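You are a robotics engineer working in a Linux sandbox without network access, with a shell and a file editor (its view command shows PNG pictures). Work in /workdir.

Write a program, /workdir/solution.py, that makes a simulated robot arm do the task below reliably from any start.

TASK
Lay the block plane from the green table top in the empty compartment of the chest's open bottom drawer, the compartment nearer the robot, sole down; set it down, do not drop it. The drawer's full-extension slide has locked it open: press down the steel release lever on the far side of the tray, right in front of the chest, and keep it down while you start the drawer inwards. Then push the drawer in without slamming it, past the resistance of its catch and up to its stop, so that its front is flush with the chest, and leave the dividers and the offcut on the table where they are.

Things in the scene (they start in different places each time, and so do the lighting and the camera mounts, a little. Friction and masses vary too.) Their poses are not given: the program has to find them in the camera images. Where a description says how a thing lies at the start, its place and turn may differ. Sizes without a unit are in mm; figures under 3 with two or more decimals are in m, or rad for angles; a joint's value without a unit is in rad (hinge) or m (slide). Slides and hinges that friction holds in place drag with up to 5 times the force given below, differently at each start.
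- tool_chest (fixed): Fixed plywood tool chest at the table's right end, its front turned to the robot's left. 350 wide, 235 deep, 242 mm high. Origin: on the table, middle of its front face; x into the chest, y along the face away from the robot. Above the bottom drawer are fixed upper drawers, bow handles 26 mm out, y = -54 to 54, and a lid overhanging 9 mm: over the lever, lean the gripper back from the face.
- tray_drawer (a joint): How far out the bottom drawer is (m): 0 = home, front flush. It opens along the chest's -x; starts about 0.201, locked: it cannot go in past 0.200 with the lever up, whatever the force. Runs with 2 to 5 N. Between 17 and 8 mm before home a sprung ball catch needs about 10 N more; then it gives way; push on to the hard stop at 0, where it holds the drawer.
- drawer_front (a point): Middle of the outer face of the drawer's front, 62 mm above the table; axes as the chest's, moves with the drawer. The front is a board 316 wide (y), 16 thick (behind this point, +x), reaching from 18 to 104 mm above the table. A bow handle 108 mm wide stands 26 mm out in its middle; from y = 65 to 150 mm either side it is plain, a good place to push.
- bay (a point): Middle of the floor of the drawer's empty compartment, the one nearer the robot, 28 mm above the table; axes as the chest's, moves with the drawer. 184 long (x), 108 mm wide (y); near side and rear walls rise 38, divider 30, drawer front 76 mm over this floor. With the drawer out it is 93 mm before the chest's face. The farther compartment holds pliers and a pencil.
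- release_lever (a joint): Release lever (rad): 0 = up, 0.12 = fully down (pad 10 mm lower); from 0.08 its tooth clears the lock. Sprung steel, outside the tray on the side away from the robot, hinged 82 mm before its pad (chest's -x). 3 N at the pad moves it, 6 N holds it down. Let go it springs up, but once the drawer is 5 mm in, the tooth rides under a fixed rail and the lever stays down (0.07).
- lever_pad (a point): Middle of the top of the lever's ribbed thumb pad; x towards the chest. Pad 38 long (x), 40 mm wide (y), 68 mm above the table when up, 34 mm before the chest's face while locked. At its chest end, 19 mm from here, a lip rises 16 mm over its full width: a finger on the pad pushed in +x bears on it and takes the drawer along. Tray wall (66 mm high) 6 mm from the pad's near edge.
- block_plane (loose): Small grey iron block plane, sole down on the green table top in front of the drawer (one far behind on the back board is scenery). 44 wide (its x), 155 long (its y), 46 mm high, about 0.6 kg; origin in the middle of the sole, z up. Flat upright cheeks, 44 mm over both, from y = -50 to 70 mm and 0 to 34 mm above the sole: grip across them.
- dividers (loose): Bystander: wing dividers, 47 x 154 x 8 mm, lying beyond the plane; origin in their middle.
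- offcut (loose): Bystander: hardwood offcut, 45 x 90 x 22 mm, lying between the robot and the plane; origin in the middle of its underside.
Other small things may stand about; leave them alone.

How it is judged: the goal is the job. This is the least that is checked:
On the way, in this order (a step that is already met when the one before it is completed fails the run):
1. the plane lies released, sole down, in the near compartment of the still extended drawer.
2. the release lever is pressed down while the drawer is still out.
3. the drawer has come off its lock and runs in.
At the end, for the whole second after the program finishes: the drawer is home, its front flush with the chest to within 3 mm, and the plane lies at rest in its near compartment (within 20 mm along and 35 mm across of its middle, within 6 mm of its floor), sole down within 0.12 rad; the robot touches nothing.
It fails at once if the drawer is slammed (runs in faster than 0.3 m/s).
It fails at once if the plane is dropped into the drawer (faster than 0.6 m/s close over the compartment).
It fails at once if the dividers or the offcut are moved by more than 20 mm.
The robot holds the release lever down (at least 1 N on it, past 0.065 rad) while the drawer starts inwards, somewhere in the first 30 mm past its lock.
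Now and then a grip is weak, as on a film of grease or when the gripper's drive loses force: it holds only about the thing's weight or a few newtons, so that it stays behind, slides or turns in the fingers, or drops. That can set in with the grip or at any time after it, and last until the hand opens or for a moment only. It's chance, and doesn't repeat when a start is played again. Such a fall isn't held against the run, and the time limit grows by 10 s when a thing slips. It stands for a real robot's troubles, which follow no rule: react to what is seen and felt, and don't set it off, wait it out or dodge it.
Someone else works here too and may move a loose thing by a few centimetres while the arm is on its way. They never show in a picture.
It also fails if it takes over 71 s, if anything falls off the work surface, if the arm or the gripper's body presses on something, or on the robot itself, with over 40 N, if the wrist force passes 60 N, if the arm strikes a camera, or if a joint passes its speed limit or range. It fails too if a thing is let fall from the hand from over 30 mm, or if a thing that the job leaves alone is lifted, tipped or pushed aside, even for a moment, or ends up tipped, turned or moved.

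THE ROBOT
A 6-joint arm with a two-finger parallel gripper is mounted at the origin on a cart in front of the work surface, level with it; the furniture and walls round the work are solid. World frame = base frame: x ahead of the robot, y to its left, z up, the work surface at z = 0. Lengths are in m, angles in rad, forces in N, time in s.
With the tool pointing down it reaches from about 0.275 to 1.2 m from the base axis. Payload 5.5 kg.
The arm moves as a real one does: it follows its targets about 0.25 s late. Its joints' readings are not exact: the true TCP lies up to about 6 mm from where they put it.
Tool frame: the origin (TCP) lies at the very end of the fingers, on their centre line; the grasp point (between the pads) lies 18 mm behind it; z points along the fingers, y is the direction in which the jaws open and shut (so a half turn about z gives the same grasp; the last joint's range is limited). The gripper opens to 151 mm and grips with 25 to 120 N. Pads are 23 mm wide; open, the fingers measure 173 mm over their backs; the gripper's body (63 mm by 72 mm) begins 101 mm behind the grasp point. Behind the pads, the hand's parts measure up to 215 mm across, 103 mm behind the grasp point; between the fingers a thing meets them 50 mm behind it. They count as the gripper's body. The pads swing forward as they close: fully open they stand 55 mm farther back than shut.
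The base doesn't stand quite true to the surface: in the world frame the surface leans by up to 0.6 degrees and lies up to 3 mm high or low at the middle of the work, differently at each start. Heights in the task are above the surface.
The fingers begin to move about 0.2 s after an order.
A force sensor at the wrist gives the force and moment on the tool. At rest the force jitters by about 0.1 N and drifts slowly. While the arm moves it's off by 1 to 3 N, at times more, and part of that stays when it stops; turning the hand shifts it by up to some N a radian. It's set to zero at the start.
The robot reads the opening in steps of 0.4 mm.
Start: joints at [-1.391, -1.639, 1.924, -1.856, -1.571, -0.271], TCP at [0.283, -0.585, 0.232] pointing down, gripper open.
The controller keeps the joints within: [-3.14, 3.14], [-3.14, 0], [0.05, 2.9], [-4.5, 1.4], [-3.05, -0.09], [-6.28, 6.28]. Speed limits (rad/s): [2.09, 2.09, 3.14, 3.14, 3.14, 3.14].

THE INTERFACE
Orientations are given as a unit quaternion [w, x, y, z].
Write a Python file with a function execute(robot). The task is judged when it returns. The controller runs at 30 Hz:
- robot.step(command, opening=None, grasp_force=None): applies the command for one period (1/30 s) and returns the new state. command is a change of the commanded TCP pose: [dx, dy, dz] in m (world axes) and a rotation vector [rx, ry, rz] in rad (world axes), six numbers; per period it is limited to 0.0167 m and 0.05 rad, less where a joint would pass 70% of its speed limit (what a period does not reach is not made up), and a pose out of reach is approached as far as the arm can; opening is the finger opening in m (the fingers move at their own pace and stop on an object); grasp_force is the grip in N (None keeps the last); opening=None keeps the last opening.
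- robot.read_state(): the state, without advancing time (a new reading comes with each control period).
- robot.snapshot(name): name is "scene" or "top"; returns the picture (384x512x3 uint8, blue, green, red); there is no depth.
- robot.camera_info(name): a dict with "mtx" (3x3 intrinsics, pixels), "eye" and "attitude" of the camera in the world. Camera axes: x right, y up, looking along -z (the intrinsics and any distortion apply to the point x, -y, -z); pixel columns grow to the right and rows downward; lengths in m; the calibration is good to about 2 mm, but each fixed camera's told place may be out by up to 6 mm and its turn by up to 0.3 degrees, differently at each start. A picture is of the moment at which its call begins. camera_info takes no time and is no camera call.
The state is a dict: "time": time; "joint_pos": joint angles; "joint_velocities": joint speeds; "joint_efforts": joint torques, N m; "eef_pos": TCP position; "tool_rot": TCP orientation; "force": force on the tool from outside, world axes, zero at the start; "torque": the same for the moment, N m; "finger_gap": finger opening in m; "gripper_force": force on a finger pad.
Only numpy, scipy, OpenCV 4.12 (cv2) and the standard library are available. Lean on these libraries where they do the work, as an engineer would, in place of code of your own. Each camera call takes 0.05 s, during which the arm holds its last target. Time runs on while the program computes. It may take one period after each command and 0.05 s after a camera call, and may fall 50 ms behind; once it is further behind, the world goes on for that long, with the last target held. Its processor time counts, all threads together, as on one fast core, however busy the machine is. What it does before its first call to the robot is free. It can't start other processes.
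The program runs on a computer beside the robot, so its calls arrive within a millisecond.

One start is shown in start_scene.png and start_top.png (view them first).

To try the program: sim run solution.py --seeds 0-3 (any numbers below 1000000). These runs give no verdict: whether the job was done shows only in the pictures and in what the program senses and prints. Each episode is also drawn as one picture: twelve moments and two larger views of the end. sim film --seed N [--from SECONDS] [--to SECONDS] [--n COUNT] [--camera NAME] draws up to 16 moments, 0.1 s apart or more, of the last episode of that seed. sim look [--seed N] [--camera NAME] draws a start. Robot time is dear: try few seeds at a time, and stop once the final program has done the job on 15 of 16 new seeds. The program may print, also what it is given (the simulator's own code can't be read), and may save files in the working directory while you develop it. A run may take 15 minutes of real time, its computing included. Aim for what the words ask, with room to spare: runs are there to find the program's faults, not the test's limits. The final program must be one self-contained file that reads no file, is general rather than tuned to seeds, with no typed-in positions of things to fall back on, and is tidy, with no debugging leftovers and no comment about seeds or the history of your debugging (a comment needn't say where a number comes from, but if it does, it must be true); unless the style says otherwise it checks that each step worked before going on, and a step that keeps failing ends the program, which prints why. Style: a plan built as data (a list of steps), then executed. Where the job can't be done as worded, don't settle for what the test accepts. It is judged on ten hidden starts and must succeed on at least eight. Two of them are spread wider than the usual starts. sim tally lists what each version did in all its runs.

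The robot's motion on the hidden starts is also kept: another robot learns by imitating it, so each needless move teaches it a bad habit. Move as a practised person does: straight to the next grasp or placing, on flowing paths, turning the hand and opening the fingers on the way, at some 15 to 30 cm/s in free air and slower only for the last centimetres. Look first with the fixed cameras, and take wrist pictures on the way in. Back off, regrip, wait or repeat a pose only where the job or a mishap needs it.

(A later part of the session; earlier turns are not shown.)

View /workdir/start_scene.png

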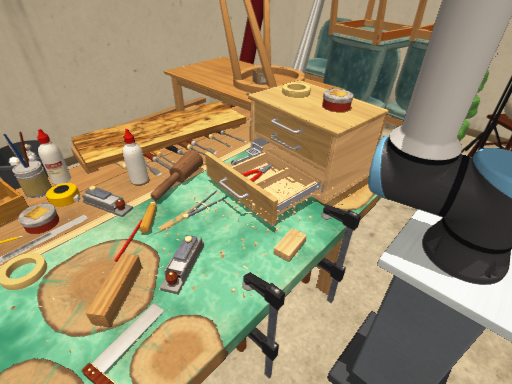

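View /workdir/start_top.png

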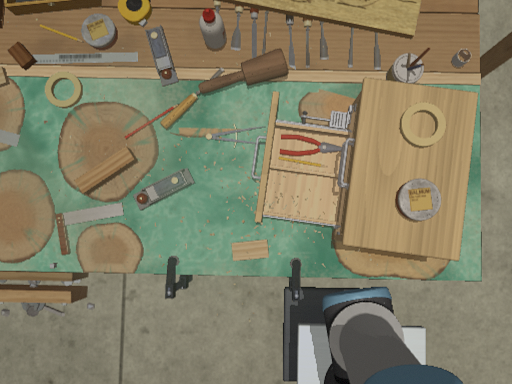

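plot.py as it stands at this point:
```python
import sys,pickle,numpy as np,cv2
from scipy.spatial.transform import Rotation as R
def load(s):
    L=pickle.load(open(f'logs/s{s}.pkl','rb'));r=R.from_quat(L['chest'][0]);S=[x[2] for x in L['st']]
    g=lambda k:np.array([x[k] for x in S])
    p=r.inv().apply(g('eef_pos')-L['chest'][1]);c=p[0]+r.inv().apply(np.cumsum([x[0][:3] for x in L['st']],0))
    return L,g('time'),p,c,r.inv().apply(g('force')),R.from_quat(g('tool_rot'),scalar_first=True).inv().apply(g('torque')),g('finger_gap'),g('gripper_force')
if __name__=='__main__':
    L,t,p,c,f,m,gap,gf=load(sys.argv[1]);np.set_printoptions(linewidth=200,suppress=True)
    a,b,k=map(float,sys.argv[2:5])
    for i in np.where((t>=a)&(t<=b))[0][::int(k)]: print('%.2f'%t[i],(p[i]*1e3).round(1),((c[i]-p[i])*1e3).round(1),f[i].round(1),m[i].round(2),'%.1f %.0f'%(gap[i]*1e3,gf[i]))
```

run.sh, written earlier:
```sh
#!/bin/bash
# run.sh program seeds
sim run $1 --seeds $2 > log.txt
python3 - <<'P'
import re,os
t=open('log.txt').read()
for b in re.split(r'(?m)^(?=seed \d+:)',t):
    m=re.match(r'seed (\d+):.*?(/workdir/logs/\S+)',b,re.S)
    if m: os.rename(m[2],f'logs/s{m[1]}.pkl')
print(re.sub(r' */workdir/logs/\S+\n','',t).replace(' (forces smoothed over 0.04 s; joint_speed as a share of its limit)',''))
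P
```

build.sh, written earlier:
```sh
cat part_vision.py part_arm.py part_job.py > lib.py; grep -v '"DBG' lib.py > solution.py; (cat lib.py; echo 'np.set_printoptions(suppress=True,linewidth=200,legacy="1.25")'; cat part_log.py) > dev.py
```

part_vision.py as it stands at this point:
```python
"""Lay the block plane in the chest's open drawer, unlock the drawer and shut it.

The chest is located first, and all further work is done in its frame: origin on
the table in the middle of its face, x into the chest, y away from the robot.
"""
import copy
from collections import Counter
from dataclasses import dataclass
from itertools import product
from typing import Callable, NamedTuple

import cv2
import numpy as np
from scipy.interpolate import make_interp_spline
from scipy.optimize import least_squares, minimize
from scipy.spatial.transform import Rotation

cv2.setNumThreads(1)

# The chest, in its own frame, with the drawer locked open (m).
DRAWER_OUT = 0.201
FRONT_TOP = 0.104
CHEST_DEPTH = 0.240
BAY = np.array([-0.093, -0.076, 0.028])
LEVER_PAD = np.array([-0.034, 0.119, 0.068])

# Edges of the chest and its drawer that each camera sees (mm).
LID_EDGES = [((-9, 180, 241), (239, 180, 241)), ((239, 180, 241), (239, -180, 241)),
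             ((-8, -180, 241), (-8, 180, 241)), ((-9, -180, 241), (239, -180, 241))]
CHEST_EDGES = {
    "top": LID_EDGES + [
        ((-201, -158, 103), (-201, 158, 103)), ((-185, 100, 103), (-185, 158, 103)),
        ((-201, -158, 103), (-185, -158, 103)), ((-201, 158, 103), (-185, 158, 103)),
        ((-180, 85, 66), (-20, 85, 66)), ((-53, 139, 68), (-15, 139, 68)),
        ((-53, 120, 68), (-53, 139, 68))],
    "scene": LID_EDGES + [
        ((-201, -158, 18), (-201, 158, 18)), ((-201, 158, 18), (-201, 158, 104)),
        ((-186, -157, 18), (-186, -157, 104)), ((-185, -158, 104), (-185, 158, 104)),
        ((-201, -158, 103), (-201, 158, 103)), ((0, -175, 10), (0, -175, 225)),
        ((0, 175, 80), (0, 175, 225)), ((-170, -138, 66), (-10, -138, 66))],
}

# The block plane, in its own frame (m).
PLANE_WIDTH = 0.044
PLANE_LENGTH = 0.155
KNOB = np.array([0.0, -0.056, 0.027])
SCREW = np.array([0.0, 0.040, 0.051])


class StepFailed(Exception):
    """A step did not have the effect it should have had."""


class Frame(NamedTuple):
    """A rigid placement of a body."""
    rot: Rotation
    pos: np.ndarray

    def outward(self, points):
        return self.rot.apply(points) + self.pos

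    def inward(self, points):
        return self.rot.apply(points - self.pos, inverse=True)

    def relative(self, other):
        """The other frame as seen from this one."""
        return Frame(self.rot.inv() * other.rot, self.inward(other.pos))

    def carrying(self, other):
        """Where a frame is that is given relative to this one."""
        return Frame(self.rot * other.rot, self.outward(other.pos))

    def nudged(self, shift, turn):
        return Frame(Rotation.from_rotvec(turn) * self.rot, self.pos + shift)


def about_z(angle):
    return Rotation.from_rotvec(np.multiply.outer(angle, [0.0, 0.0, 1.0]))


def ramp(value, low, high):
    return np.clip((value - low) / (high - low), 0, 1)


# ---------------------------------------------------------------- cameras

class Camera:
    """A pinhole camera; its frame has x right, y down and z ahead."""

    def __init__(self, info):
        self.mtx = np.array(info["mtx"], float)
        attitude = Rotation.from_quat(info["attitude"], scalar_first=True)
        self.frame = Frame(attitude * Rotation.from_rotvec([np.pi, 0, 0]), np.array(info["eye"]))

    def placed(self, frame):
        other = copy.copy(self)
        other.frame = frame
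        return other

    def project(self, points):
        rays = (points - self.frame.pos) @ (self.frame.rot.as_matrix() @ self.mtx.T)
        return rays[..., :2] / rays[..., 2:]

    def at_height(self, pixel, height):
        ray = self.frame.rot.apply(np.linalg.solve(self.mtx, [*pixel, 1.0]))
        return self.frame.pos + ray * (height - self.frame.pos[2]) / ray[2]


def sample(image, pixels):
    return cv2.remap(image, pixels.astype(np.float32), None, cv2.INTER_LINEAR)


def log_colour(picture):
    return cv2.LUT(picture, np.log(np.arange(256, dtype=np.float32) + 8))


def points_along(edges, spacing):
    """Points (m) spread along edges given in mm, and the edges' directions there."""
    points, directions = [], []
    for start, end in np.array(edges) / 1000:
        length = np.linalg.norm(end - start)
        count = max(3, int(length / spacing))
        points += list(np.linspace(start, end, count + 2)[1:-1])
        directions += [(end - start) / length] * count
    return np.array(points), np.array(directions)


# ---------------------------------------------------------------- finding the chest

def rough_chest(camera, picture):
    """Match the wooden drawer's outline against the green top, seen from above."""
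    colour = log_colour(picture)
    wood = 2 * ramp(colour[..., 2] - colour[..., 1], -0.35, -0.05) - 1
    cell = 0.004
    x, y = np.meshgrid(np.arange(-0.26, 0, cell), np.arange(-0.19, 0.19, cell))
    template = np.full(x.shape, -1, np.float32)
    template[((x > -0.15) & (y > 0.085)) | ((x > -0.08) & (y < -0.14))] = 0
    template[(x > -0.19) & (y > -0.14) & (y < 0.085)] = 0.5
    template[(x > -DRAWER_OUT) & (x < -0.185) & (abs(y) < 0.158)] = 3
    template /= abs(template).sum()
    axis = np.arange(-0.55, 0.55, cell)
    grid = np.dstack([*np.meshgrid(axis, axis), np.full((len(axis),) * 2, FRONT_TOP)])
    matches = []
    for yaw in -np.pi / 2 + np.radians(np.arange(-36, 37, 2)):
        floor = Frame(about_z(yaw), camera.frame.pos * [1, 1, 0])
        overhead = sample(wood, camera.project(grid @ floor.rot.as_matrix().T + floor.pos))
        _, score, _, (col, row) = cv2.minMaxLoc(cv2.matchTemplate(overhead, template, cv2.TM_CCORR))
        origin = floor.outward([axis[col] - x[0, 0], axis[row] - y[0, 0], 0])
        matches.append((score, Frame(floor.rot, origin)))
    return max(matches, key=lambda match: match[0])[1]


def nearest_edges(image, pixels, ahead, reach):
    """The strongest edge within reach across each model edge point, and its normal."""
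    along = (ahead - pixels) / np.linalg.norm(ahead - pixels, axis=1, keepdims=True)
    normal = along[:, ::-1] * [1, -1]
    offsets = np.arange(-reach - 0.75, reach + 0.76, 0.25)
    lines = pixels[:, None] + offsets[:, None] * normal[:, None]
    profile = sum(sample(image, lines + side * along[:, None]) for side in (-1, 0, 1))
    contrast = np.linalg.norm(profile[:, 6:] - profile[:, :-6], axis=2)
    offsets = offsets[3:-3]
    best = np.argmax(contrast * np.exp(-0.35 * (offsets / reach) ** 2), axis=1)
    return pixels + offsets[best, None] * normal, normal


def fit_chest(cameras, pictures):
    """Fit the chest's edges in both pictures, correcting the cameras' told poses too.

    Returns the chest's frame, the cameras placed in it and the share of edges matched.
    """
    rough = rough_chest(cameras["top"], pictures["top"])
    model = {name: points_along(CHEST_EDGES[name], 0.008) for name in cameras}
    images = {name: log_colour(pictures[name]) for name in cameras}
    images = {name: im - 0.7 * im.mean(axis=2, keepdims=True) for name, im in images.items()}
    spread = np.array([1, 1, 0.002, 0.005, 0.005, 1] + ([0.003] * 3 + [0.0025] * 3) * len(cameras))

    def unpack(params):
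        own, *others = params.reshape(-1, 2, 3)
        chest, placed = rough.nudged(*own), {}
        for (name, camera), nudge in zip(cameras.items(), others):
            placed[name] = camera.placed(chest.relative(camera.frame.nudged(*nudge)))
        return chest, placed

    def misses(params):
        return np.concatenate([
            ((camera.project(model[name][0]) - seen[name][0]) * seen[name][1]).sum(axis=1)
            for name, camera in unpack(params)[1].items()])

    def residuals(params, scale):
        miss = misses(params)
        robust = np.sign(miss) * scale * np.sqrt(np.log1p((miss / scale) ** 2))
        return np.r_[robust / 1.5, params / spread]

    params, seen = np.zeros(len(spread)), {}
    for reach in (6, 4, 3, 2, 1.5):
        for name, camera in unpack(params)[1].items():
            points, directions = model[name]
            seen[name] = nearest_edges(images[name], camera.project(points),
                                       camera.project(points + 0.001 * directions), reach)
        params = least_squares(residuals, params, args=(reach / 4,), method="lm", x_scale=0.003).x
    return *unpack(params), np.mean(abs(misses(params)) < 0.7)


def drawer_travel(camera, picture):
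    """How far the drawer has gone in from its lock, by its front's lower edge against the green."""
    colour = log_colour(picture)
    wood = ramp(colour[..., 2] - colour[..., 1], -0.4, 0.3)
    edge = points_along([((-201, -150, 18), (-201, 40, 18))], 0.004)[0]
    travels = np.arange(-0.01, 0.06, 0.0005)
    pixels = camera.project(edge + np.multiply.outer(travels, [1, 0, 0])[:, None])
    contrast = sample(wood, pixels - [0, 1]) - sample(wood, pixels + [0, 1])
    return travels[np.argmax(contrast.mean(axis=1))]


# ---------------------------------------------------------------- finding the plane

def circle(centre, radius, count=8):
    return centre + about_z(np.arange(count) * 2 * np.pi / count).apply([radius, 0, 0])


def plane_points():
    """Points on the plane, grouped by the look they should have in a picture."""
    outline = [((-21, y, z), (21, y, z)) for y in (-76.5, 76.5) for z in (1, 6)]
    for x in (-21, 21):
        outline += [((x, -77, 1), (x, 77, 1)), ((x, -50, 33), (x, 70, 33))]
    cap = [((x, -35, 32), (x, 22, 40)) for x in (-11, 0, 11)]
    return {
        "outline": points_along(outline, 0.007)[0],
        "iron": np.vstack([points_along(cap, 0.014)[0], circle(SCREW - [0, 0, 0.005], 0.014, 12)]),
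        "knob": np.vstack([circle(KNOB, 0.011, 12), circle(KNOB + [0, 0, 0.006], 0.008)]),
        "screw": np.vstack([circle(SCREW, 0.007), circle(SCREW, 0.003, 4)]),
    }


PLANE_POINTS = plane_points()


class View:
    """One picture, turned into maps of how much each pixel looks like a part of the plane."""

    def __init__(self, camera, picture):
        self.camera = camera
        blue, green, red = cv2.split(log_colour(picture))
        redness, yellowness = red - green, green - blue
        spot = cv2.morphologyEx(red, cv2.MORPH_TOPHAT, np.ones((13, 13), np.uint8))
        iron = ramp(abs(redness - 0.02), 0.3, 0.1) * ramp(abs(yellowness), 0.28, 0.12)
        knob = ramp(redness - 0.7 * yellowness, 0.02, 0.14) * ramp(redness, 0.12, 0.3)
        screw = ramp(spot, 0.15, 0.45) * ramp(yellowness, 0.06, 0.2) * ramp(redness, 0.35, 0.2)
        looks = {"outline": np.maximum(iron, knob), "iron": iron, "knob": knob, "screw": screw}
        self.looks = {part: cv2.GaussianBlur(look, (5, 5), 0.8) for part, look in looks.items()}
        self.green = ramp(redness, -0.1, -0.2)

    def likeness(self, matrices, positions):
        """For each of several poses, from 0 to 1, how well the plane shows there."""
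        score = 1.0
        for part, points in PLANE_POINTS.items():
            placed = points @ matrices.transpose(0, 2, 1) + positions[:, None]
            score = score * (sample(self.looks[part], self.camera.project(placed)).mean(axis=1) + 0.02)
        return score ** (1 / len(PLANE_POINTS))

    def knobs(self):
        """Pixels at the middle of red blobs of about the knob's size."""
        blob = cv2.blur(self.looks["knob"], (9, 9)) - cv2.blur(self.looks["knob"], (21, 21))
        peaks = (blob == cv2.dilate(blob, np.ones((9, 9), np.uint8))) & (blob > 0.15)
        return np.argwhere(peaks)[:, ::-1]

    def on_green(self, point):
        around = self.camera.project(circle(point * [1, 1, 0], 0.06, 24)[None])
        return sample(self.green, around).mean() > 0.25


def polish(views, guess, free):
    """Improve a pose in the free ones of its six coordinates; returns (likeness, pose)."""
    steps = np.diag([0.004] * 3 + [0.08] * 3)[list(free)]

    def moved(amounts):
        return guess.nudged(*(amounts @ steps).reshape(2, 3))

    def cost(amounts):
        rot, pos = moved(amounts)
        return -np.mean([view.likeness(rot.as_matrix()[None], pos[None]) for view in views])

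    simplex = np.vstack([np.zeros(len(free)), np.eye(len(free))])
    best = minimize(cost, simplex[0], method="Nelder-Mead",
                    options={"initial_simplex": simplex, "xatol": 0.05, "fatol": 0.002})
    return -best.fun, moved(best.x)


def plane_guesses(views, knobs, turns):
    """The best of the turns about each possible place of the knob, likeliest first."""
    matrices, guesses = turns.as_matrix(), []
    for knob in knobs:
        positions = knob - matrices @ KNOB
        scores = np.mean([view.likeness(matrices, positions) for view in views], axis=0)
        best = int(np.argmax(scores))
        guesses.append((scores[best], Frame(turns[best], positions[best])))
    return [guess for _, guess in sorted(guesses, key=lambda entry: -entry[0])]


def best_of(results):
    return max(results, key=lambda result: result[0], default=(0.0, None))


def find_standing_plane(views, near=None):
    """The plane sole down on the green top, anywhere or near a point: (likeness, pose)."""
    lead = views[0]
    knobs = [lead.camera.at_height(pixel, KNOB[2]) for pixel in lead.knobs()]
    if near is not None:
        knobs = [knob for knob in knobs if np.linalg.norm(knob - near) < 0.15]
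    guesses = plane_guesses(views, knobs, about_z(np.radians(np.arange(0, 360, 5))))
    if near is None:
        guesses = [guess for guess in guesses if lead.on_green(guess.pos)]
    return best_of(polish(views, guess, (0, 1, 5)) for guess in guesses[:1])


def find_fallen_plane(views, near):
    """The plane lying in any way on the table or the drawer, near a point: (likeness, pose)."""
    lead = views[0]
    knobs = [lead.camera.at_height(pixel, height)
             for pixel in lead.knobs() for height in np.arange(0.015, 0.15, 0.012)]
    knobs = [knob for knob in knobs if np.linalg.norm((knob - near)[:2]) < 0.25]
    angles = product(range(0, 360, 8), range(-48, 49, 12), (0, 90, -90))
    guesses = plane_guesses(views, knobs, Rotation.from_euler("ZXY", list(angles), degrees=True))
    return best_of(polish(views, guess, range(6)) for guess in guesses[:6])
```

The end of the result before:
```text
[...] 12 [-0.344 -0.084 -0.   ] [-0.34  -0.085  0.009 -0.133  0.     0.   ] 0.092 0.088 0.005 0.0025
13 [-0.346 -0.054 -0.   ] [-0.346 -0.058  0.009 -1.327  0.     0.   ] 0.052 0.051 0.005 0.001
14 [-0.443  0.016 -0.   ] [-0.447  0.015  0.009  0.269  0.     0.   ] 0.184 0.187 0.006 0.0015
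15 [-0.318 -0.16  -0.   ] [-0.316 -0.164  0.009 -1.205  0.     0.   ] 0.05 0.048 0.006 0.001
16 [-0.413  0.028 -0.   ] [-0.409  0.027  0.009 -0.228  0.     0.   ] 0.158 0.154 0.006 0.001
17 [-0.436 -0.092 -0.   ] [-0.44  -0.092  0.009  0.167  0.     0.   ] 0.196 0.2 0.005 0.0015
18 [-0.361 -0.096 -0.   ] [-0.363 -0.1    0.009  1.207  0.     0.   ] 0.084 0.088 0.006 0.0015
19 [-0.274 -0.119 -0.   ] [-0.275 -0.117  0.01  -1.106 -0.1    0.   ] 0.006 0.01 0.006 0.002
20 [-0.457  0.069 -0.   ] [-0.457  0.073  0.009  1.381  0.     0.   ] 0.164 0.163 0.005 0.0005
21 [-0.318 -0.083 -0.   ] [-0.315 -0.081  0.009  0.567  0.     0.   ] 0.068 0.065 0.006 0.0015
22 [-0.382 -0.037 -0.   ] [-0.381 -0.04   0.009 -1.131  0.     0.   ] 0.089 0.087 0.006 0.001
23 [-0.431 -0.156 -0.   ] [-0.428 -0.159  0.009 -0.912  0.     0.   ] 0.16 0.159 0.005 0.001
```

```bash
cd /workdir; sed -i 's/((-201, -150, 18), (-201, 40, 18))/((-201, -150, 19), (-201, 40, 19))/' part_vision.py; sh build.sh; ./run.sh dev.py 1-6
```

```text
seed 1: ran (23.12 s, 0.38 s of it while the program computed)
  peaks: {'wrist_N': 25.14, 'joint_speed': 0.33}
  printed:
    DBG survey 0.92 0.79 [-0.328 -0.079 -0.   ] [-0.329 -0.082  0.009  1.158  0.     0.   ] 0.054
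    DBG set 9.83 [-0.  -0.1  1.3  0.   0.  -0.2] [-1.5 -5.3 11.2]
    DBG bay [(0.86, array([-3.8,  2.3,  0. ])), (0.62, array([-3. ,  2.4,  0. ]))]
    DBG lever 13.4 [ 0.7  0.4 -3.7 -0.5 -1.5  0.9] [ 2.2 -8.7 19. ]
    DBG started 14.6 [-5.4 -9.9 16.3]
    DBG travel 0.0215
    DBG home 20.88 [ 7.9 -0.4 -0.4  0.9  2.  -0.7] [-20.   -8.7  10.7] 6.6
    The plane is in the drawer and the drawer is shut.
seed 2: stopped at 6.58 s: the force at the wrist passed 60 N (6.58 s, 0.43 s of it while the program computed)
  peaks: {'wrist_N': 63.62, 'joint_speed': 0.35}; upsets: ['block_plane was moved 19 mm at 4.8 s']
  printed:
    DBG survey 0.88 0.87 [-0.537 -0.104 -0.   ] [-0.533 -0.102  0.009  0.375  0.     0.   ] 0.28
    DBG moved 5.02 0.87 [0.008 0.02  0.   ] [ 0.036 -0.021  0.137]
    DBG moved 5.37 0.68 [-0.003  0.008  0.   ] [ 0.007 -0.017  0.082]
seed 3: ran (23.87 s, 0.38 s of it while the program computed)
  peaks: {'wrist_N': 25.64, 'joint_speed': 0.4}; upsets: ['block_plane was moved 25 mm at 4.1 s']
  printed:
    DBG survey 0.9 0.82 [-0.286  0.065 -0.   ] [-0.284  0.059  0.01  -1.307 -0.1    0.   ] 0.011
    DBG moved 4.79 0.85 [-0.021 -0.01   0.   ] [0.053 0.007 0.145]
    DBG set 10.79 [-0.  -0.2 -0.4  0.  -0.  -0.4] [-0.3 -4.1  8.3]
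    DBG bay [(0.87, array([0.6, 0.1, 0. ])), (0.4, array([2.8, 0.8, 0. ]))]
    DBG lever 14.59 [ 0.7  0.4 -6.2 -0.4 -1.4  0.8] [ 5.4 -6.6 16.4]
    DBG started 15.79 [-6.2 -7.4 13.7]
    DBG travel 0.02
    DBG home 21.64 [ 3.7 -0.7 -0.6  1.1  2.6 -1.3] [-21.6  -9.2   7.3] 8.0
    The plane is in the drawer and the drawer is shut.
seed 4: ran (23.92 s, 0.39 s of it while the program computed)
  peaks: {'wrist_N': 23.38, 'joint_speed': 0.43}
  printed:
    DBG survey 0.92 0.8 [-0.321 -0.098 -0.   ] [-0.32  -0.102  0.009 -1.473  0.     0.   ] 0.039
    DBG moved 5.22 0.62 [-0.006  0.     0.   ] [ 0.01  -0.004  0.079]
    DBG set 11.18 [ 0.  -0.2  0.9  0.  -0.1 -0.4] [ 0.  -5.8 12.9]
    DBG bay [(0.82, array([-3.1, -1.6,  0. ])), (0.34, array([1.1, 2.2, 0. ]))]
    DBG lever 14.47 [ 0.6  0.3 -1.3 -0.3 -1.1  0.6] [ 4.5 -5.7 15.1]
    DBG started 15.68 [-5.5 -7.2 12.4]
    DBG travel 0.0205
    DBG home 21.69 [ 5.3 -0.5 -0.3  0.9  2.4 -0.8] [-20.9  -8.1   6.9] 6.9
    The plane is in the drawer and the drawer is shut.
seed 5: ran (23.39 s, 0.42 s of it while the program computed)
  peaks: {'wrist_N': 25.06, 'joint_speed': 0.4}
  printed:
    DBG survey 0.9 0.84 [-0.398 -0.025 -0.   ] [-0.399 -0.021  0.009 -1.127  0.     0.   ] 0.106
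    DBG set 10.28 [-0.  -0.1  1.5 -0.   0.  -0.2] [-1.6 -1.4  3.1]
    DBG bay [(0.86, array([2.1, 3.4, 0. ])), (0.72, array([3.1, 5.4, 0. ]))]
    DBG lever 14.01 [ 0.8  0.3 -5.6 -0.5 -1.5  0.7] [ 5.5 -5.4 14.7]
    DBG started 15.21 [-7.  -6.5 11.3]
    DBG travel 0.0205
    DBG home 21.16 [ 4.4 -0.7 -0.8  1.2  2.9 -1.4] [-22.8  -7.2   4.6] 8.8
    The plane is in the drawer and the drawer is shut.
seed 6: ran (23.03 s, 0.4 s of it while the program computed)
  peaks: {'wrist_N': 23.58, 'joint_speed': 0.33}
  printed:
    DBG survey 0.93 0.76 [-0.338 -0.05  -0.   ] [-0.341 -0.052  0.009  0.613  0.     0.   ] 0.077
    DBG set 9.85 [ 0.  -0.   0.6  0.  -0.  -0. ] [ 0.2 -3.8 10.9]
    DBG bay [(0.88, array([-0.6,  2.9,  0. ])), (0.76, array([-0.6,  4.3,  0. ]))]
    DBG lever 13.48 [ 0.6  0.3 -4.6 -0.4 -1.2  0.6] [ 4.7 -6.1 14.8]
    DBG started 14.68 [-4.8 -7.4 13. ]
    DBG travel 0.0195
    DBG home 20.8 [ 6.  -0.5 -0.5  1.   2.6 -0.9] [-20.7  -6.9   5.2] 6.3
    The plane is in the drawer and the drawer is shut.
seed 1 drawn, picture: /workdir/pics/film_33_1.png
seed 2 drawn, picture: /workdir/pics/film_33_2.png
seed 3 drawn, picture: /workdir/pics/film_33_3.png
seed 4 drawn, picture: /workdir/pics/film_33_4.png
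seed 5 drawn, picture: /workdir/pics/film_33_5.png
seed 6 drawn, picture: /workdir/pics/film_33_6.png
6 run
```

```bash
cd /workdir; python3 plot.py 2 4.7 6.6 2; python3 plot.py 2 6.4 6.6 1;echo; python3 plot.py 1 5.6 10.6 3; python3 plot.py 1 15.6 23 4; sim film --seed 2 --from 4.6 --to 6.6 --n 8; python3 - <<'E'
import pickle,cv2,numpy as np
A=[]
for s in(2,4):
  L=pickle.load(open(f'logs/s{s}.pkl','rb')) if __import__('os').path.exists(f'logs/s{s}.pkl') else None
  if L: A+=[cv2.resize(p[170:320,130:290],None,fx=4,fy=4,interpolation=2) for n,s,p in L['pic'][2:5]]
cv2.imwrite('a.png',np.vstack([np.hstack(A[i:i+3]) for i in range(0,len(A),3)]))
E
```

View /workdir/a.png

```text

5.60 [-329.2  -82.2   10.4] [-0.   0.1 -1.4] [-1.   0.5 -0.3] [ 0.    0.04 -0.01] 68.1 0
5.70 [-329.2  -82.2    9.7] [-0.   0.  -0.7] [ 6.5 -5.   9.5] [-3.91 -0.43  0.09] 53.9 5
5.80 [-329.4  -81.5    9.9] [ 0.1 -0.7 -0.9] [-2.1  0.5  7.5] [ 0.1  -0.59 -0.01] 40.8 62
5.90 [-329.4  -81.5    9.9] [ 0.2 -0.7  2.6] [-0.7 -2.9 13.3] [-0.72 -1.19 -0.01] 40.8 63
6.00 [-329.3  -82.2   10.2] [-0.   0.  12.8] [-0.1 -0.4 -7.7] [-0.06 -0.02 -0.02] 40.8 62
6.10 [-329.1  -83.1   13.8] [-0.2  0.9 26.7] [-1.   0.3 -8.3] [-0.03 -0.02 -0.01] 40.8 62
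6.20 [-329.1  -83.1   22.9] [-0.2  0.9 42.1] [-1.6  0.1 -8.2] [-0.03  0.01 -0.02] 40.8 62
6.30 [-329.1  -82.8   38.1] [-0.1  0.6 54.9] [-0.4  1.1 -9.4] [-0.03 -0.   -0.01] 40.8 62
6.40 [-329.2  -82.3   58.9] [ 0.7  0.1 59.3] [-2.6  1.1 -7.1] [-0.01  0.01 -0.01] 40.8 62
6.50 [-329.1  -81.7   82.6] [ 5.5 -0.7 52.2] [-0.1  0.9 -7.8] [ 0.08 -0.   -0.02] 40.8 62
6.60 [-327.4  -81.5  104.8] [13.3 -1.3 38.7] [-1.7  0.1 -6.9] [ 0.16 -0.04 -0.01] 40.8 62
6.70 [-322.8  -81.7  122.2] [23.2 -1.6 22.8] [ 0.9 -1.8 -4.4] [ 0.21 -0.09 -0.02] 40.8 62
6.80 [-314.2  -82.3  133.3] [31.  -1.6 11.7] [-2.6 -0.7 -7.9] [ 0.17 -0.09 -0.02] 40.8 62
6.90 [-302.2  -83.   139.2] [35.2 -1.5  5.8] [-0.9  0.4 -7.1] [ 0.09 -0.07 -0.02] 40.8 62
7.00 [-288.   -83.7  142. ] [37.2 -1.4  3. ] [-0.5 -0.5 -7. ] [ 0.03 -0.03 -0.01] 40.8 62
7.10 [-272.7  -84.3  143.4] [38.2 -1.4  1.6] [-1.7 -0.3 -6.2] [ 0.01 -0.01 -0.01] 40.8 62
7.20 [-256.9  -84.9  144. ] [38.7 -1.4  1. ] [-1.7 -1.  -8.1] [ 0.01  0.   -0.01] 40.8 62
7.30 [-240.8  -85.5  144.2] [38.9 -1.4  0.8] [ 1.9 -0.2 -7.9] [-0.    0.01 -0.02] 40.8 62
7.40 [-224.6  -86.1  144.4] [39.1 -1.4  0.6] [ 1.3 -0.7 -6.8] [-0.    0.01 -0.01] 40.8 62
7.50 [-208.4  -86.7  144.4] [39.1 -1.4  0.6] [ 1.1  0.  -5.3] [0.   0.02 0.  ] 40.8 62
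7.60 [-192.2  -87.3  144.4] [37.3 -1.3  0.6] [ 0.1 -0.4 -7.5] [-0.    0.04 -0.  ] 40.8 62
7.70 [-176.5  -87.9  144.4] [38.  -1.   0.6] [ 1.1 -1.  -6.4] [0.   0.02 0.02] 40.8 62
7.80 [-160.9  -88.4  144.4] [43.  -0.5  0.1] [-0.  -1.8 -4.9] [-0.01 -0.1   0.01] 40.8 62
7.90 [-143.7  -88.5  144.2] [40.   0.9 -6.5] [ 0.1 -0.9 -6. ] [-0.01  0.02  0.01] 40.8 62
8.00 [-126.8  -88.2  142.2] [ 29.4   3.3 -18.7] [ 0.2 -1.4 -5. ] [-0.04  0.23  0.01] 40.8 62
8.10 [-113.5  -86.9  135.7] [ 16.5   4.8 -26.6] [ 0.8 -1.5 -5.2] [-0.02  0.34  0.01] 40.8 62
8.20 [-105.2  -85.1  125.3] [  8.2   5.6 -29.9] [-0.5 -0.1 -7.4] [-0.01  0.25  0.01] 40.8 62
8.30 [-101.  -83.  113.] [  4.    6.  -31.4] [-1.  -1.4 -5.7] [-0.    0.14  0.01] 40.8 62
8.40 [-98.9 -80.6  99.8] [  1.9   4.6 -31.6] [ 0.7  0.6 -6. ] [0.03 0.08 0.02] 40.8 62
8.50 [-97.9 -78.6  86.5] [  0.9   2.6 -27.9] [ 0.3  0.  -7.9] [0.06 0.05 0.01] 40.8 62
8.60 [-97.5 -77.5  74.3] [  0.5   1.5 -20. ] [-1.2 -0.6 -8.4] [0.06 0.03 0.01] 40.8 62
8.70 [-97.3 -77.1  64.7] [  0.3   1.1 -12.4] [ 0.2 -0.2 -8.7] [0.01 0.02 0.01] 40.8 62
8.80 [-97.3 -76.9  58.5] [ 0.3  0.9 -8.2] [ 0.5 -0.1 -7.7] [0.02 0.01 0.01] 40.8 62
8.90 [-97.2 -76.8  54.4] [ 0.2  0.8 -6.1] [ 0.5 -0.8 -8. ] [0.02 0.01 0.  ] 40.8 62
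9.00 [-97.2 -76.7  51.4] [ 0.2  0.7 -5.1] [ 0.3 -0.4 -7.5] [ 0.01  0.02 -0.  ] 40.8 62
9.10 [-97.2 -76.7  49. ] [ 0.2  0.7 -4.7] [ 0.5 -0.4 -7.2] [ 0.02  0.01 -0.  ] 40.8 62
9.20 [-97.2 -76.6  46.8] [ 0.2  0.6 -4.5] [ 0.   0.1 -6.5] [0.02 0.   0.  ] 40.8 62
9.30 [-97.2 -76.6  44.7] [ 0.2  0.6 -4.1] [-0.3 -0.  -6.9] [0.01 0.01 0.01] 40.8 62
9.40 [-97.2 -76.7  42.7] [ 0.2  0.7 -2.9] [-0.1 -0.5 -7.5] [0.   0.01 0.  ] 40.8 62
9.50 [-97.2 -76.7  41.1] [ 0.2  0.7 -2.1] [ 0.1 -0.4 -7.4] [0.01 0.02 0.  ] 40.8 62
9.60 [-97.2 -76.7  40. ] [ 0.2  0.7 -1.7] [-0.2 -0.4 -6.7] [ 0.    0.02 -0.  ] 40.8 62
9.70 [-97.2 -76.6  39. ] [ 0.2  0.6 -1.6] [-0.3 -0.4 -5. ] [-0.06 -0.04  0.01] 40.8 62
9.80 [-97.1 -76.4  38.4] [ 0.1  0.4 -1.8] [-1.1 -4.4  7.9] [-1.34 -0.23  0.04] 40.8 64
9.90 [-96.9 -75.8  38.3] [-0.2 -0.6  0.1] [-1.8 -6.2 13.9] [-2.15 -0.46  0.05] 40.8 65
10.00 [-96.9 -75.8  38.3] [-0.2 -0.5  0. ] [-0.5 -1.1  4.4] [-0.13  0.09  0.05] 40.8 64
10.10 [-97.1 -76.2  38.2] [-0.  -0.1  0.2] [ 0.  -0.3 -0.1] [-0.01  0.01  0.  ] 49.9 0
10.20 [-97.1 -76.3  38.3] [-0.  -0.   3.6] [ 0.1 -0.2  0.1] [0.02 0.02 0.01] 57.9 0
10.30 [-97.1 -76.4  39.3] [ 0.   0.1 13. ] [ 0.8  0.5 -0.5] [0.02 0.03 0.01] 57.9 0
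10.40 [-97.2 -76.5  43.6] [ 0.   0.2 26.3] [ 0.2  0.1 -1.4] [0.03 0.02 0.01] 57.9 0
10.50 [-97.1 -76.5  52.8] [ 0.   0.2 41.4] [ 0.6  0.6 -1.7] [0.02 0.02 0.01] 57.9 0
10.60 [-97.  -76.1  67.9] [ 1.   4.9 48. ] [ 0.4  1.2 -1.1] [-0.03  0.02 -0.  ] 57.9 0
15.60 [-119.8  117.1  132.4] [-66.   -5.4   1.6] [ 0.1 -1.4  0.1] [ 0.01 -1.03  0.02] 0.0 0
15.73 [-156.   114.8  133.4] [-61.6  -5.2  -0.2] [-1.8 -0.5 -1.5] [ 0.02 -1.09  0.02] -0.0 0
15.87 [-190.   112.6  133.2] [-44.5  -4.2 -10.7] [-0.4 -1.3  1. ] [ 0.01 -1.18  0.02] 0.0 0
16.00 [-215.2  110.8  127.8] [-20.6  -2.8 -29. ] [-0.1  0.4  1.9] [ 0.   -1.21  0.02] -0.0 0
16.13 [-227.9  109.5  113.1] [  1.6  -1.5 -33.8] [-1.1 -2.1 -0.1] [ 0.02 -1.25  0.03] 0.0 0
16.32 [-225.9  108.3   89.4] [ 13.2  -0.3 -13.8] [-1.1  0.5 -0.4] [ 0.03 -1.16  0.02] -0.0 0
16.45 [-219.   108.    80.8] [14.3 -0.  -5.4] [-0.7 -0.3 -0.4] [ 0.03 -1.11  0.02] 0.0 0
16.58 [-211.1  108.    77.4] [14.4 -0.  -2.1] [-0.3 -0.7 -0.4] [ 0.01 -1.07  0.02] -0.0 0
16.72 [-203.2  108.    76.1] [14.5 -0.  -0.9] [-0.6 -0.5  0.1] [ 0.02 -1.08  0.02] 0.0 0
16.85 [-195.2  108.1   75.5] [14.5 -0.1 -0.5] [-0.1  0.2 -0.5] [ 0.01 -1.07  0.01] 0.0 0
16.98 [-187.1  108.1   75.2] [19.6 -0.1 -0.2] [-0.5 -0.8  1.3] [ 0.02 -1.11  0.03] -0.0 0
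17.12 [-177.1  108.1   75.1] [28.2 -0.1 -0.1] [-8.  -2.7  3.3] [-0.97 -3.31  0.06] 0.0 4
17.25 [-162.2  108.1   75.1] [32.  -0.1 -0.1] [-7.6 -4.8  4.2] [-1.65 -2.99  0.07] 0.0 4
17.38 [-145.   108.1   75. ] [33.5 -0.1 -0. ] [-6.6 -6.3  4.2] [-2.14 -2.82  0.09] 0.0 3
17.52 [-126.9  108.    74.9] [34.  -0.   0.1] [-7.7 -4.9  5.1] [-2.16 -2.86  0.08] 0.0 3
17.65 [-108.4  108.    74.9] [34.2  0.   0.1] [-6.6 -6.8  5. ] [-2.22 -2.89  0.09] 0.0 3
17.78 [-89.8 107.9  74.8] [34.2  0.1  0.2] [-7.  -6.   4.7] [-2.25 -2.92  0.07] 0.0 3
17.92 [-71.4 107.9  74.8] [26.8  0.1  0.2] [-6.7 -4.7  4.2] [-2.12 -2.75  0.09] 0.0 3
18.05 [-56.6 107.8  74.7] [16.6  0.2  0.3] [-6.  -4.6  3.9] [-1.96 -2.53  0.08] 0.0 3
18.18 [-47.1 107.7  74.8] [11.8  0.3  0.2] [-6.  -5.1  4.6] [-2.03 -2.6   0.08] 0.0 3
18.32 [-40.6 107.7  74.8] [10.   0.3  0.2] [-6.6 -4.8  4. ] [-2.09 -2.65  0.09] 0.0 3
18.45 [-35.2 107.6  74.8] [9.3 0.4 0.2] [-6.6 -5.8  4.5] [-2.11 -2.69  0.07] 0.0 3
18.58 [-30.3 107.6  74.7] [9.  0.4 0.3] [-6.5 -6.1  4.2] [-2.15 -2.7   0.1 ] 0.0 3
18.72 [-25.6 107.6  74.7] [7.3 0.4 0.3] [-5.5 -5.8  4.5] [-2.16 -2.68  0.08] 0.0 3
18.85 [-21.6 107.6  74.7] [4.6 0.4 0.3] [-6.3 -5.2  4.4] [-2.1  -2.6   0.08] 0.0 3
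18.98 [-19.6 107.6  74.7] [3.8 0.4 0.3] [-13.4  -8.    8.1] [-2.95 -4.73  0.1 ] 0.0 6
19.12 [-18.  107.6  74.7] [3.3 0.4 0.3] [-11.3  -7.3   6.6] [-2.74 -4.3   0.11] 0.0 6
19.25 [-16.5 107.6  74.7] [3.1 0.4 0.3] [-10.4  -6.7   6.9] [-2.68 -4.01  0.1 ] 0.0 5
19.38 [-15.2 107.6  74.7] [3.  0.4 0.3] [-9.8 -6.6  6.3] [-2.66 -3.77  0.1 ] 0.0 5
19.52 [-13.9 107.6  74.7] [2.9 0.4 0.3] [-9.3 -6.9  6.1] [-2.62 -3.54  0.1 ] 0.0 4
19.65 [-12.7 107.5  74.7] [2.8 0.5 0.3] [-8.5 -7.1  5.9] [-2.59 -3.34  0.09] 0.0 4
19.78 [-11.4 107.5  74.7] [2.8 0.5 0.3] [-7.3 -6.4  5.8] [-2.54 -3.14  0.09] 0.0 4
19.92 [-10.2 107.5  74.7] [2.7 0.5 0.3] [-7.2 -6.4  5.2] [-2.45 -2.99  0.09] 0.0 4
20.05 [ -8.9 107.5  74.7] [2.7 0.5 0.3] [-6.8 -6.5  4.7] [-2.37 -2.82  0.09] 0.0 3
20.18 [ -7.7 107.5  74.7] [2.6 0.5 0.3] [-6.3 -5.8  4.3] [-2.19 -2.69  0.08] 0.0 3
20.32 [ -6.4 107.5  74.7] [2.6 0.4 0.3] [-5.6 -5.4  3.3] [-1.99 -2.58  0.07] 0.0 3
20.45 [ -5.2 107.6  74.7] [2.6 0.4 0.3] [-5.3 -4.4  2.4] [-1.82 -2.47  0.08] 0.0 2
20.58 [ -4.  107.6  74.7] [2.5 0.4 0.3] [-4.1 -4.6  2.3] [-1.62 -2.33  0.06] 0.0 2
20.72 [ -2.7 107.6  74.7] [2.5 0.4 0.3] [-3.7 -4.   2.1] [-1.5  -2.22  0.06] 0.0 2
20.85 [ -2.2 107.6  74.6] [3.2 0.4 0.4] [-17.2  -7.8   9.2] [-2.94 -6.14  0.1 ] 0.0 9
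20.98 [ -2.3 107.6  74.6] [-3.2  0.   1.3] [-18.2  -7.7   9.8] [-2.94 -6.39  0.11] 0.0 9
21.12 [ -3.7 107.5  75.3] [-16.2   0.1   6.4] [ 0.4 -0.2 -0. ] [ 0.02 -0.91  0.02] 0.0 0
21.25 [-12.1 107.6  78.6] [-28.6  -0.   11.4] [ 1.2 -1.  -1. ] [ 0.02 -0.94  0.02] 0.0 0
21.38 [-27.  107.8  84.5] [-24.3  -0.2   9.7] [ 0.5 -0.5 -0.1] [ 0.01 -1.09  0.02] 0.0 0
21.52 [-40.4 107.9  89.9] [-11.9  -0.3   4.7] [-1.2 -0.8 -0.1] [ 0.02 -1.16  0.02] -0.0 0
21.65 [-47.6 107.8  92.8] [-4.6 -0.2  1.8] [-0.8  0.1  0.6] [ 0.01 -1.13  0.01] 0.0 0
picture: /workdir/pics/part_0_2.png
Traceback (most recent call last):
  File "/workdir/plot.py", line 9, in <module>
    L,t,p,c,f,m,gap,gf=load(sys.argv[1]);np.set_printoptions(linewidth=200,suppress=True)
                       ~~~~^^^^^^^^^^^^^
  File "/workdir/plot.py", line 4, in load
    L=pickle.load(open(f'logs/s{s}.pkl','rb'));r=R.from_quat(L['chest'][0]);S=[x[2] for x in L['st']]
                  ~~~~^^^^^^^^^^^^^^^^^^^^^^^
FileNotFoundError: [Errno 2] No such file or directory: 'logs/s2.pkl'
Traceback (most recent call last):
  File "/workdir/plot.py", line 9, in <module>
    L,t,p,c,f,m,gap,gf=load(sys.argv[1]);np.set_printoptions(linewidth=200,suppress=True)
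                       ~~~~^^^^^^^^^^^^^
  File "/workdir/plot.py", line 4, in load
    L=pickle.load(open(f'logs/s{s}.pkl','rb'));r=R.from_quat(L['chest'][0]);S=[x[2] for x in L['st']]
                  ~~~~^^^^^^^^^^^^^^^^^^^^^^^
FileNotFoundError: [Errno 2] No such file or directory: 'logs/s2.pkl'
```

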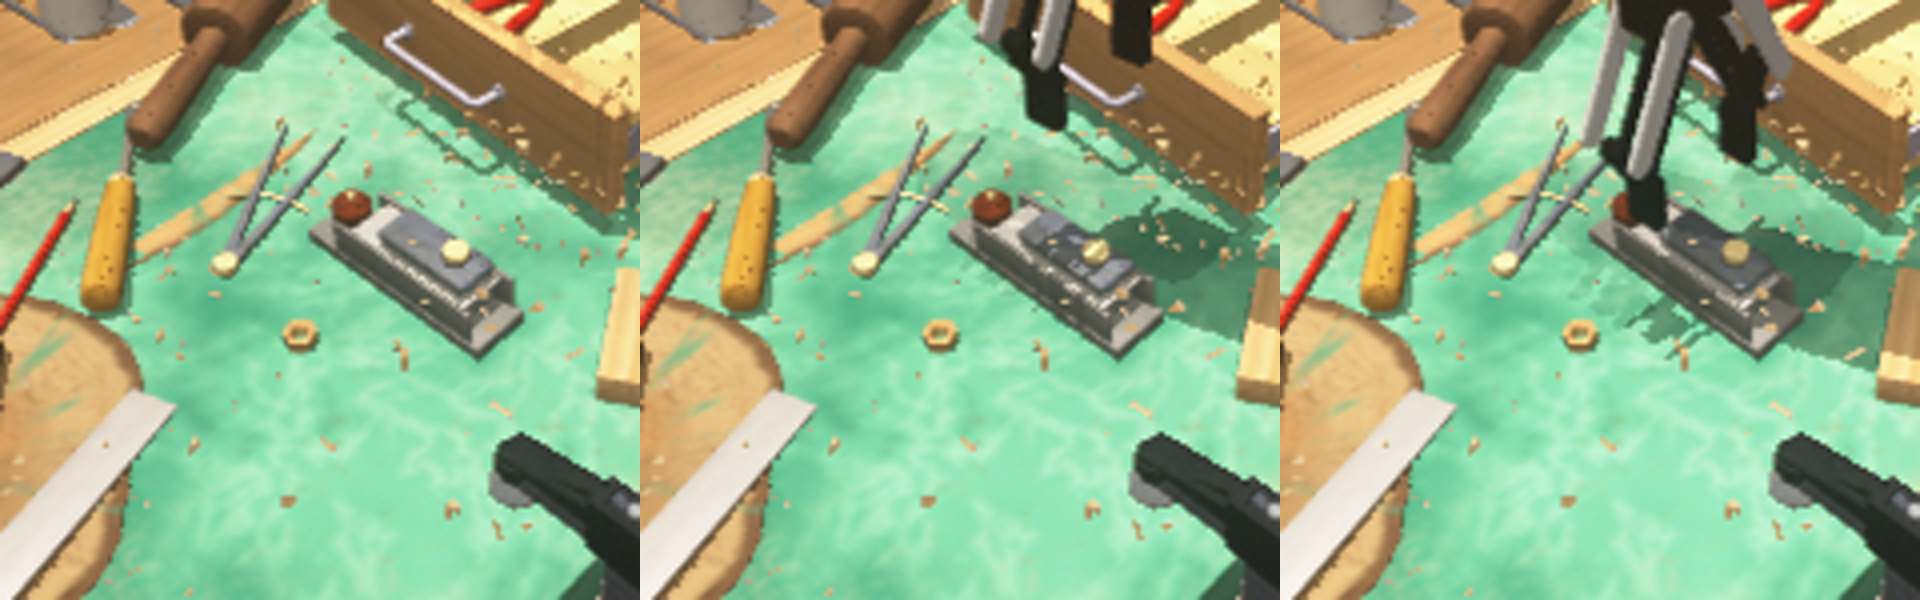

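View /workdir/pics/part_0_2.png

```bash
cd /workdir; python3 plot.py 3 3.9 5.6 3; python3 - <<'E'
import pickle,cv2,numpy as np
from lib import *
A=[]
for s in(1,3,5,6):
  L=pickle.load(open(f'logs/s{s}.pkl','rb'))
  ch,C,q=fit_chest({n:Camera(L['info'][n]) for n in('top','scene')},{n:p for n,_,p in L['pic'][:2]})
  for k in(3,7):
    n,st,p=L['pic'][k]
    f=ch.relative(Frame(Rotation.from_quat(st['tool_rot'],scalar_first=True)*POINTING_DOWN,st['eef_pos']))
    u=C[n].project(f.pos).round().astype(int)-[30,45];im=cv2.resize(p[u[1]:u[1]+60,u[0]:u[0]+60],None,fx=8,fy=8,interpolation=2)
    h=st['finger_gap']/2
    for P in product((-.0115,.0115),(-h-.011,-h,h,h+.011),(0,.036)): cv2.circle(im,tuple(((C[n].project(f.outward(P))-u+.5)*8).astype(int)),3,(0,0,255),-1)
    A.append(im)
cv2.imwrite('a.png',np.vstack([np.hstack(A[0::2]),np.hstack(A[1::2])]))
E
```

View /workdir/a.png

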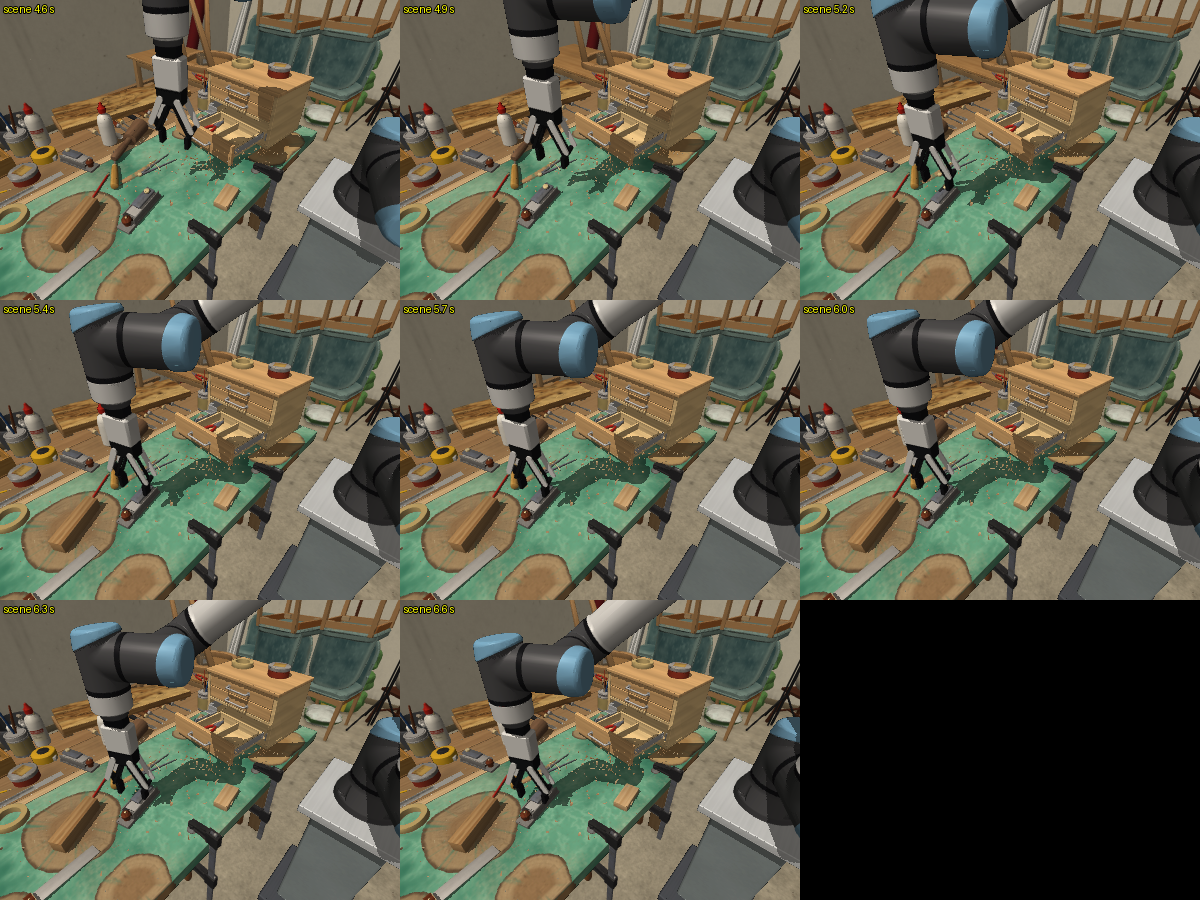

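```text
3.91 [-80.9   7.6 271.9] [-52.4  14.7 -35. ] [-1.1  0.8  1. ] [ 0.01 -0.23 -0.  ] 68.1 0
4.01 [-102.4   14.3  257.8] [-52.1  14.6 -35.6] [1.7 0.6 0.9] [ 0.01 -0.24 -0.  ] 68.1 0
4.11 [-123.6   20.9  243.4] [-52.   14.6 -35.9] [0.6 0.7 0.5] [ 0.01 -0.25  0.  ] 68.1 0
4.26 [-153.3   29.9  222.8] [-43.4  12.3 -30.1] [ 1.3  1.  -0.5] [-0.01 -0.27 -0.  ] 68.1 0
4.36 [-171.    35.4  210.8] [-46.9  13.5 -32.7] [ 2.8  0.  -0.6] [ 0.04 -0.24 -0.01] 68.1 0
4.46 [-189.8   41.3  197.8] [-49.2  14.2 -34.5] [ 0.3 -0.4  1.2] [ 0.04 -0.23 -0.01] 68.1 0
4.56 [-209.7   47.6  183.9] [-49.   13.8 -37.9] [-0.3 -0.3 -0.1] [ 0.02 -0.27  0.  ] 68.1 0
4.66 [-229.8   54.   169. ] [-44.1  11.2 -45.1] [-0.1  1.   1.1] [-0.03 -0.31 -0.  ] 68.1 0
4.76 [-248.5   59.6  151.5] [-34.5   6.8 -53.6] [-0.6  0.3 -0.4] [-0.08 -0.37  0.01] 68.1 0
4.91 [-269.6   64.4  119.9] [-22.9  -4.1 -38.2] [-2.3  0.6 -2.5] [-0.06 -0.5   0.  ] 68.1 0
5.01 [-279.3   64.2  102.6] [-22.  -10.3 -29.3] [ 0.3  2.  -0.8] [ 0.05 -0.52  0.01] 68.1 0
5.11 [-288.6   60.9   89.2] [-17.1 -10.2 -22.7] [ 1.9  1.  -1.4] [-0.03 -0.26 -0.  ] 68.1 0
5.26 [-299.1   55.    74.1] [ -6.8  -4.4 -19.7] [ 1.4  0.6 -0.3] [-0.09 -0.02 -0.  ] 68.1 0
5.36 [-302.7   52.8   65.7] [ -3.3  -2.2 -20.5] [0.1 0.4 0.8] [-0.04  0.02 -0.01] 68.1 0
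5.46 [-304.5   51.7   57.2] [ -1.5  -1.1 -20.1] [ 0.  -0.3 -0.1] [-0.03  0.02 -0.  ] 68.1 0
5.56 [-305.3   51.2   48.8] [ -0.7  -0.6 -19.7] [ 0.9  0.8 -0.8] [-0.    0.03 -0.  ] 68.1 0
```

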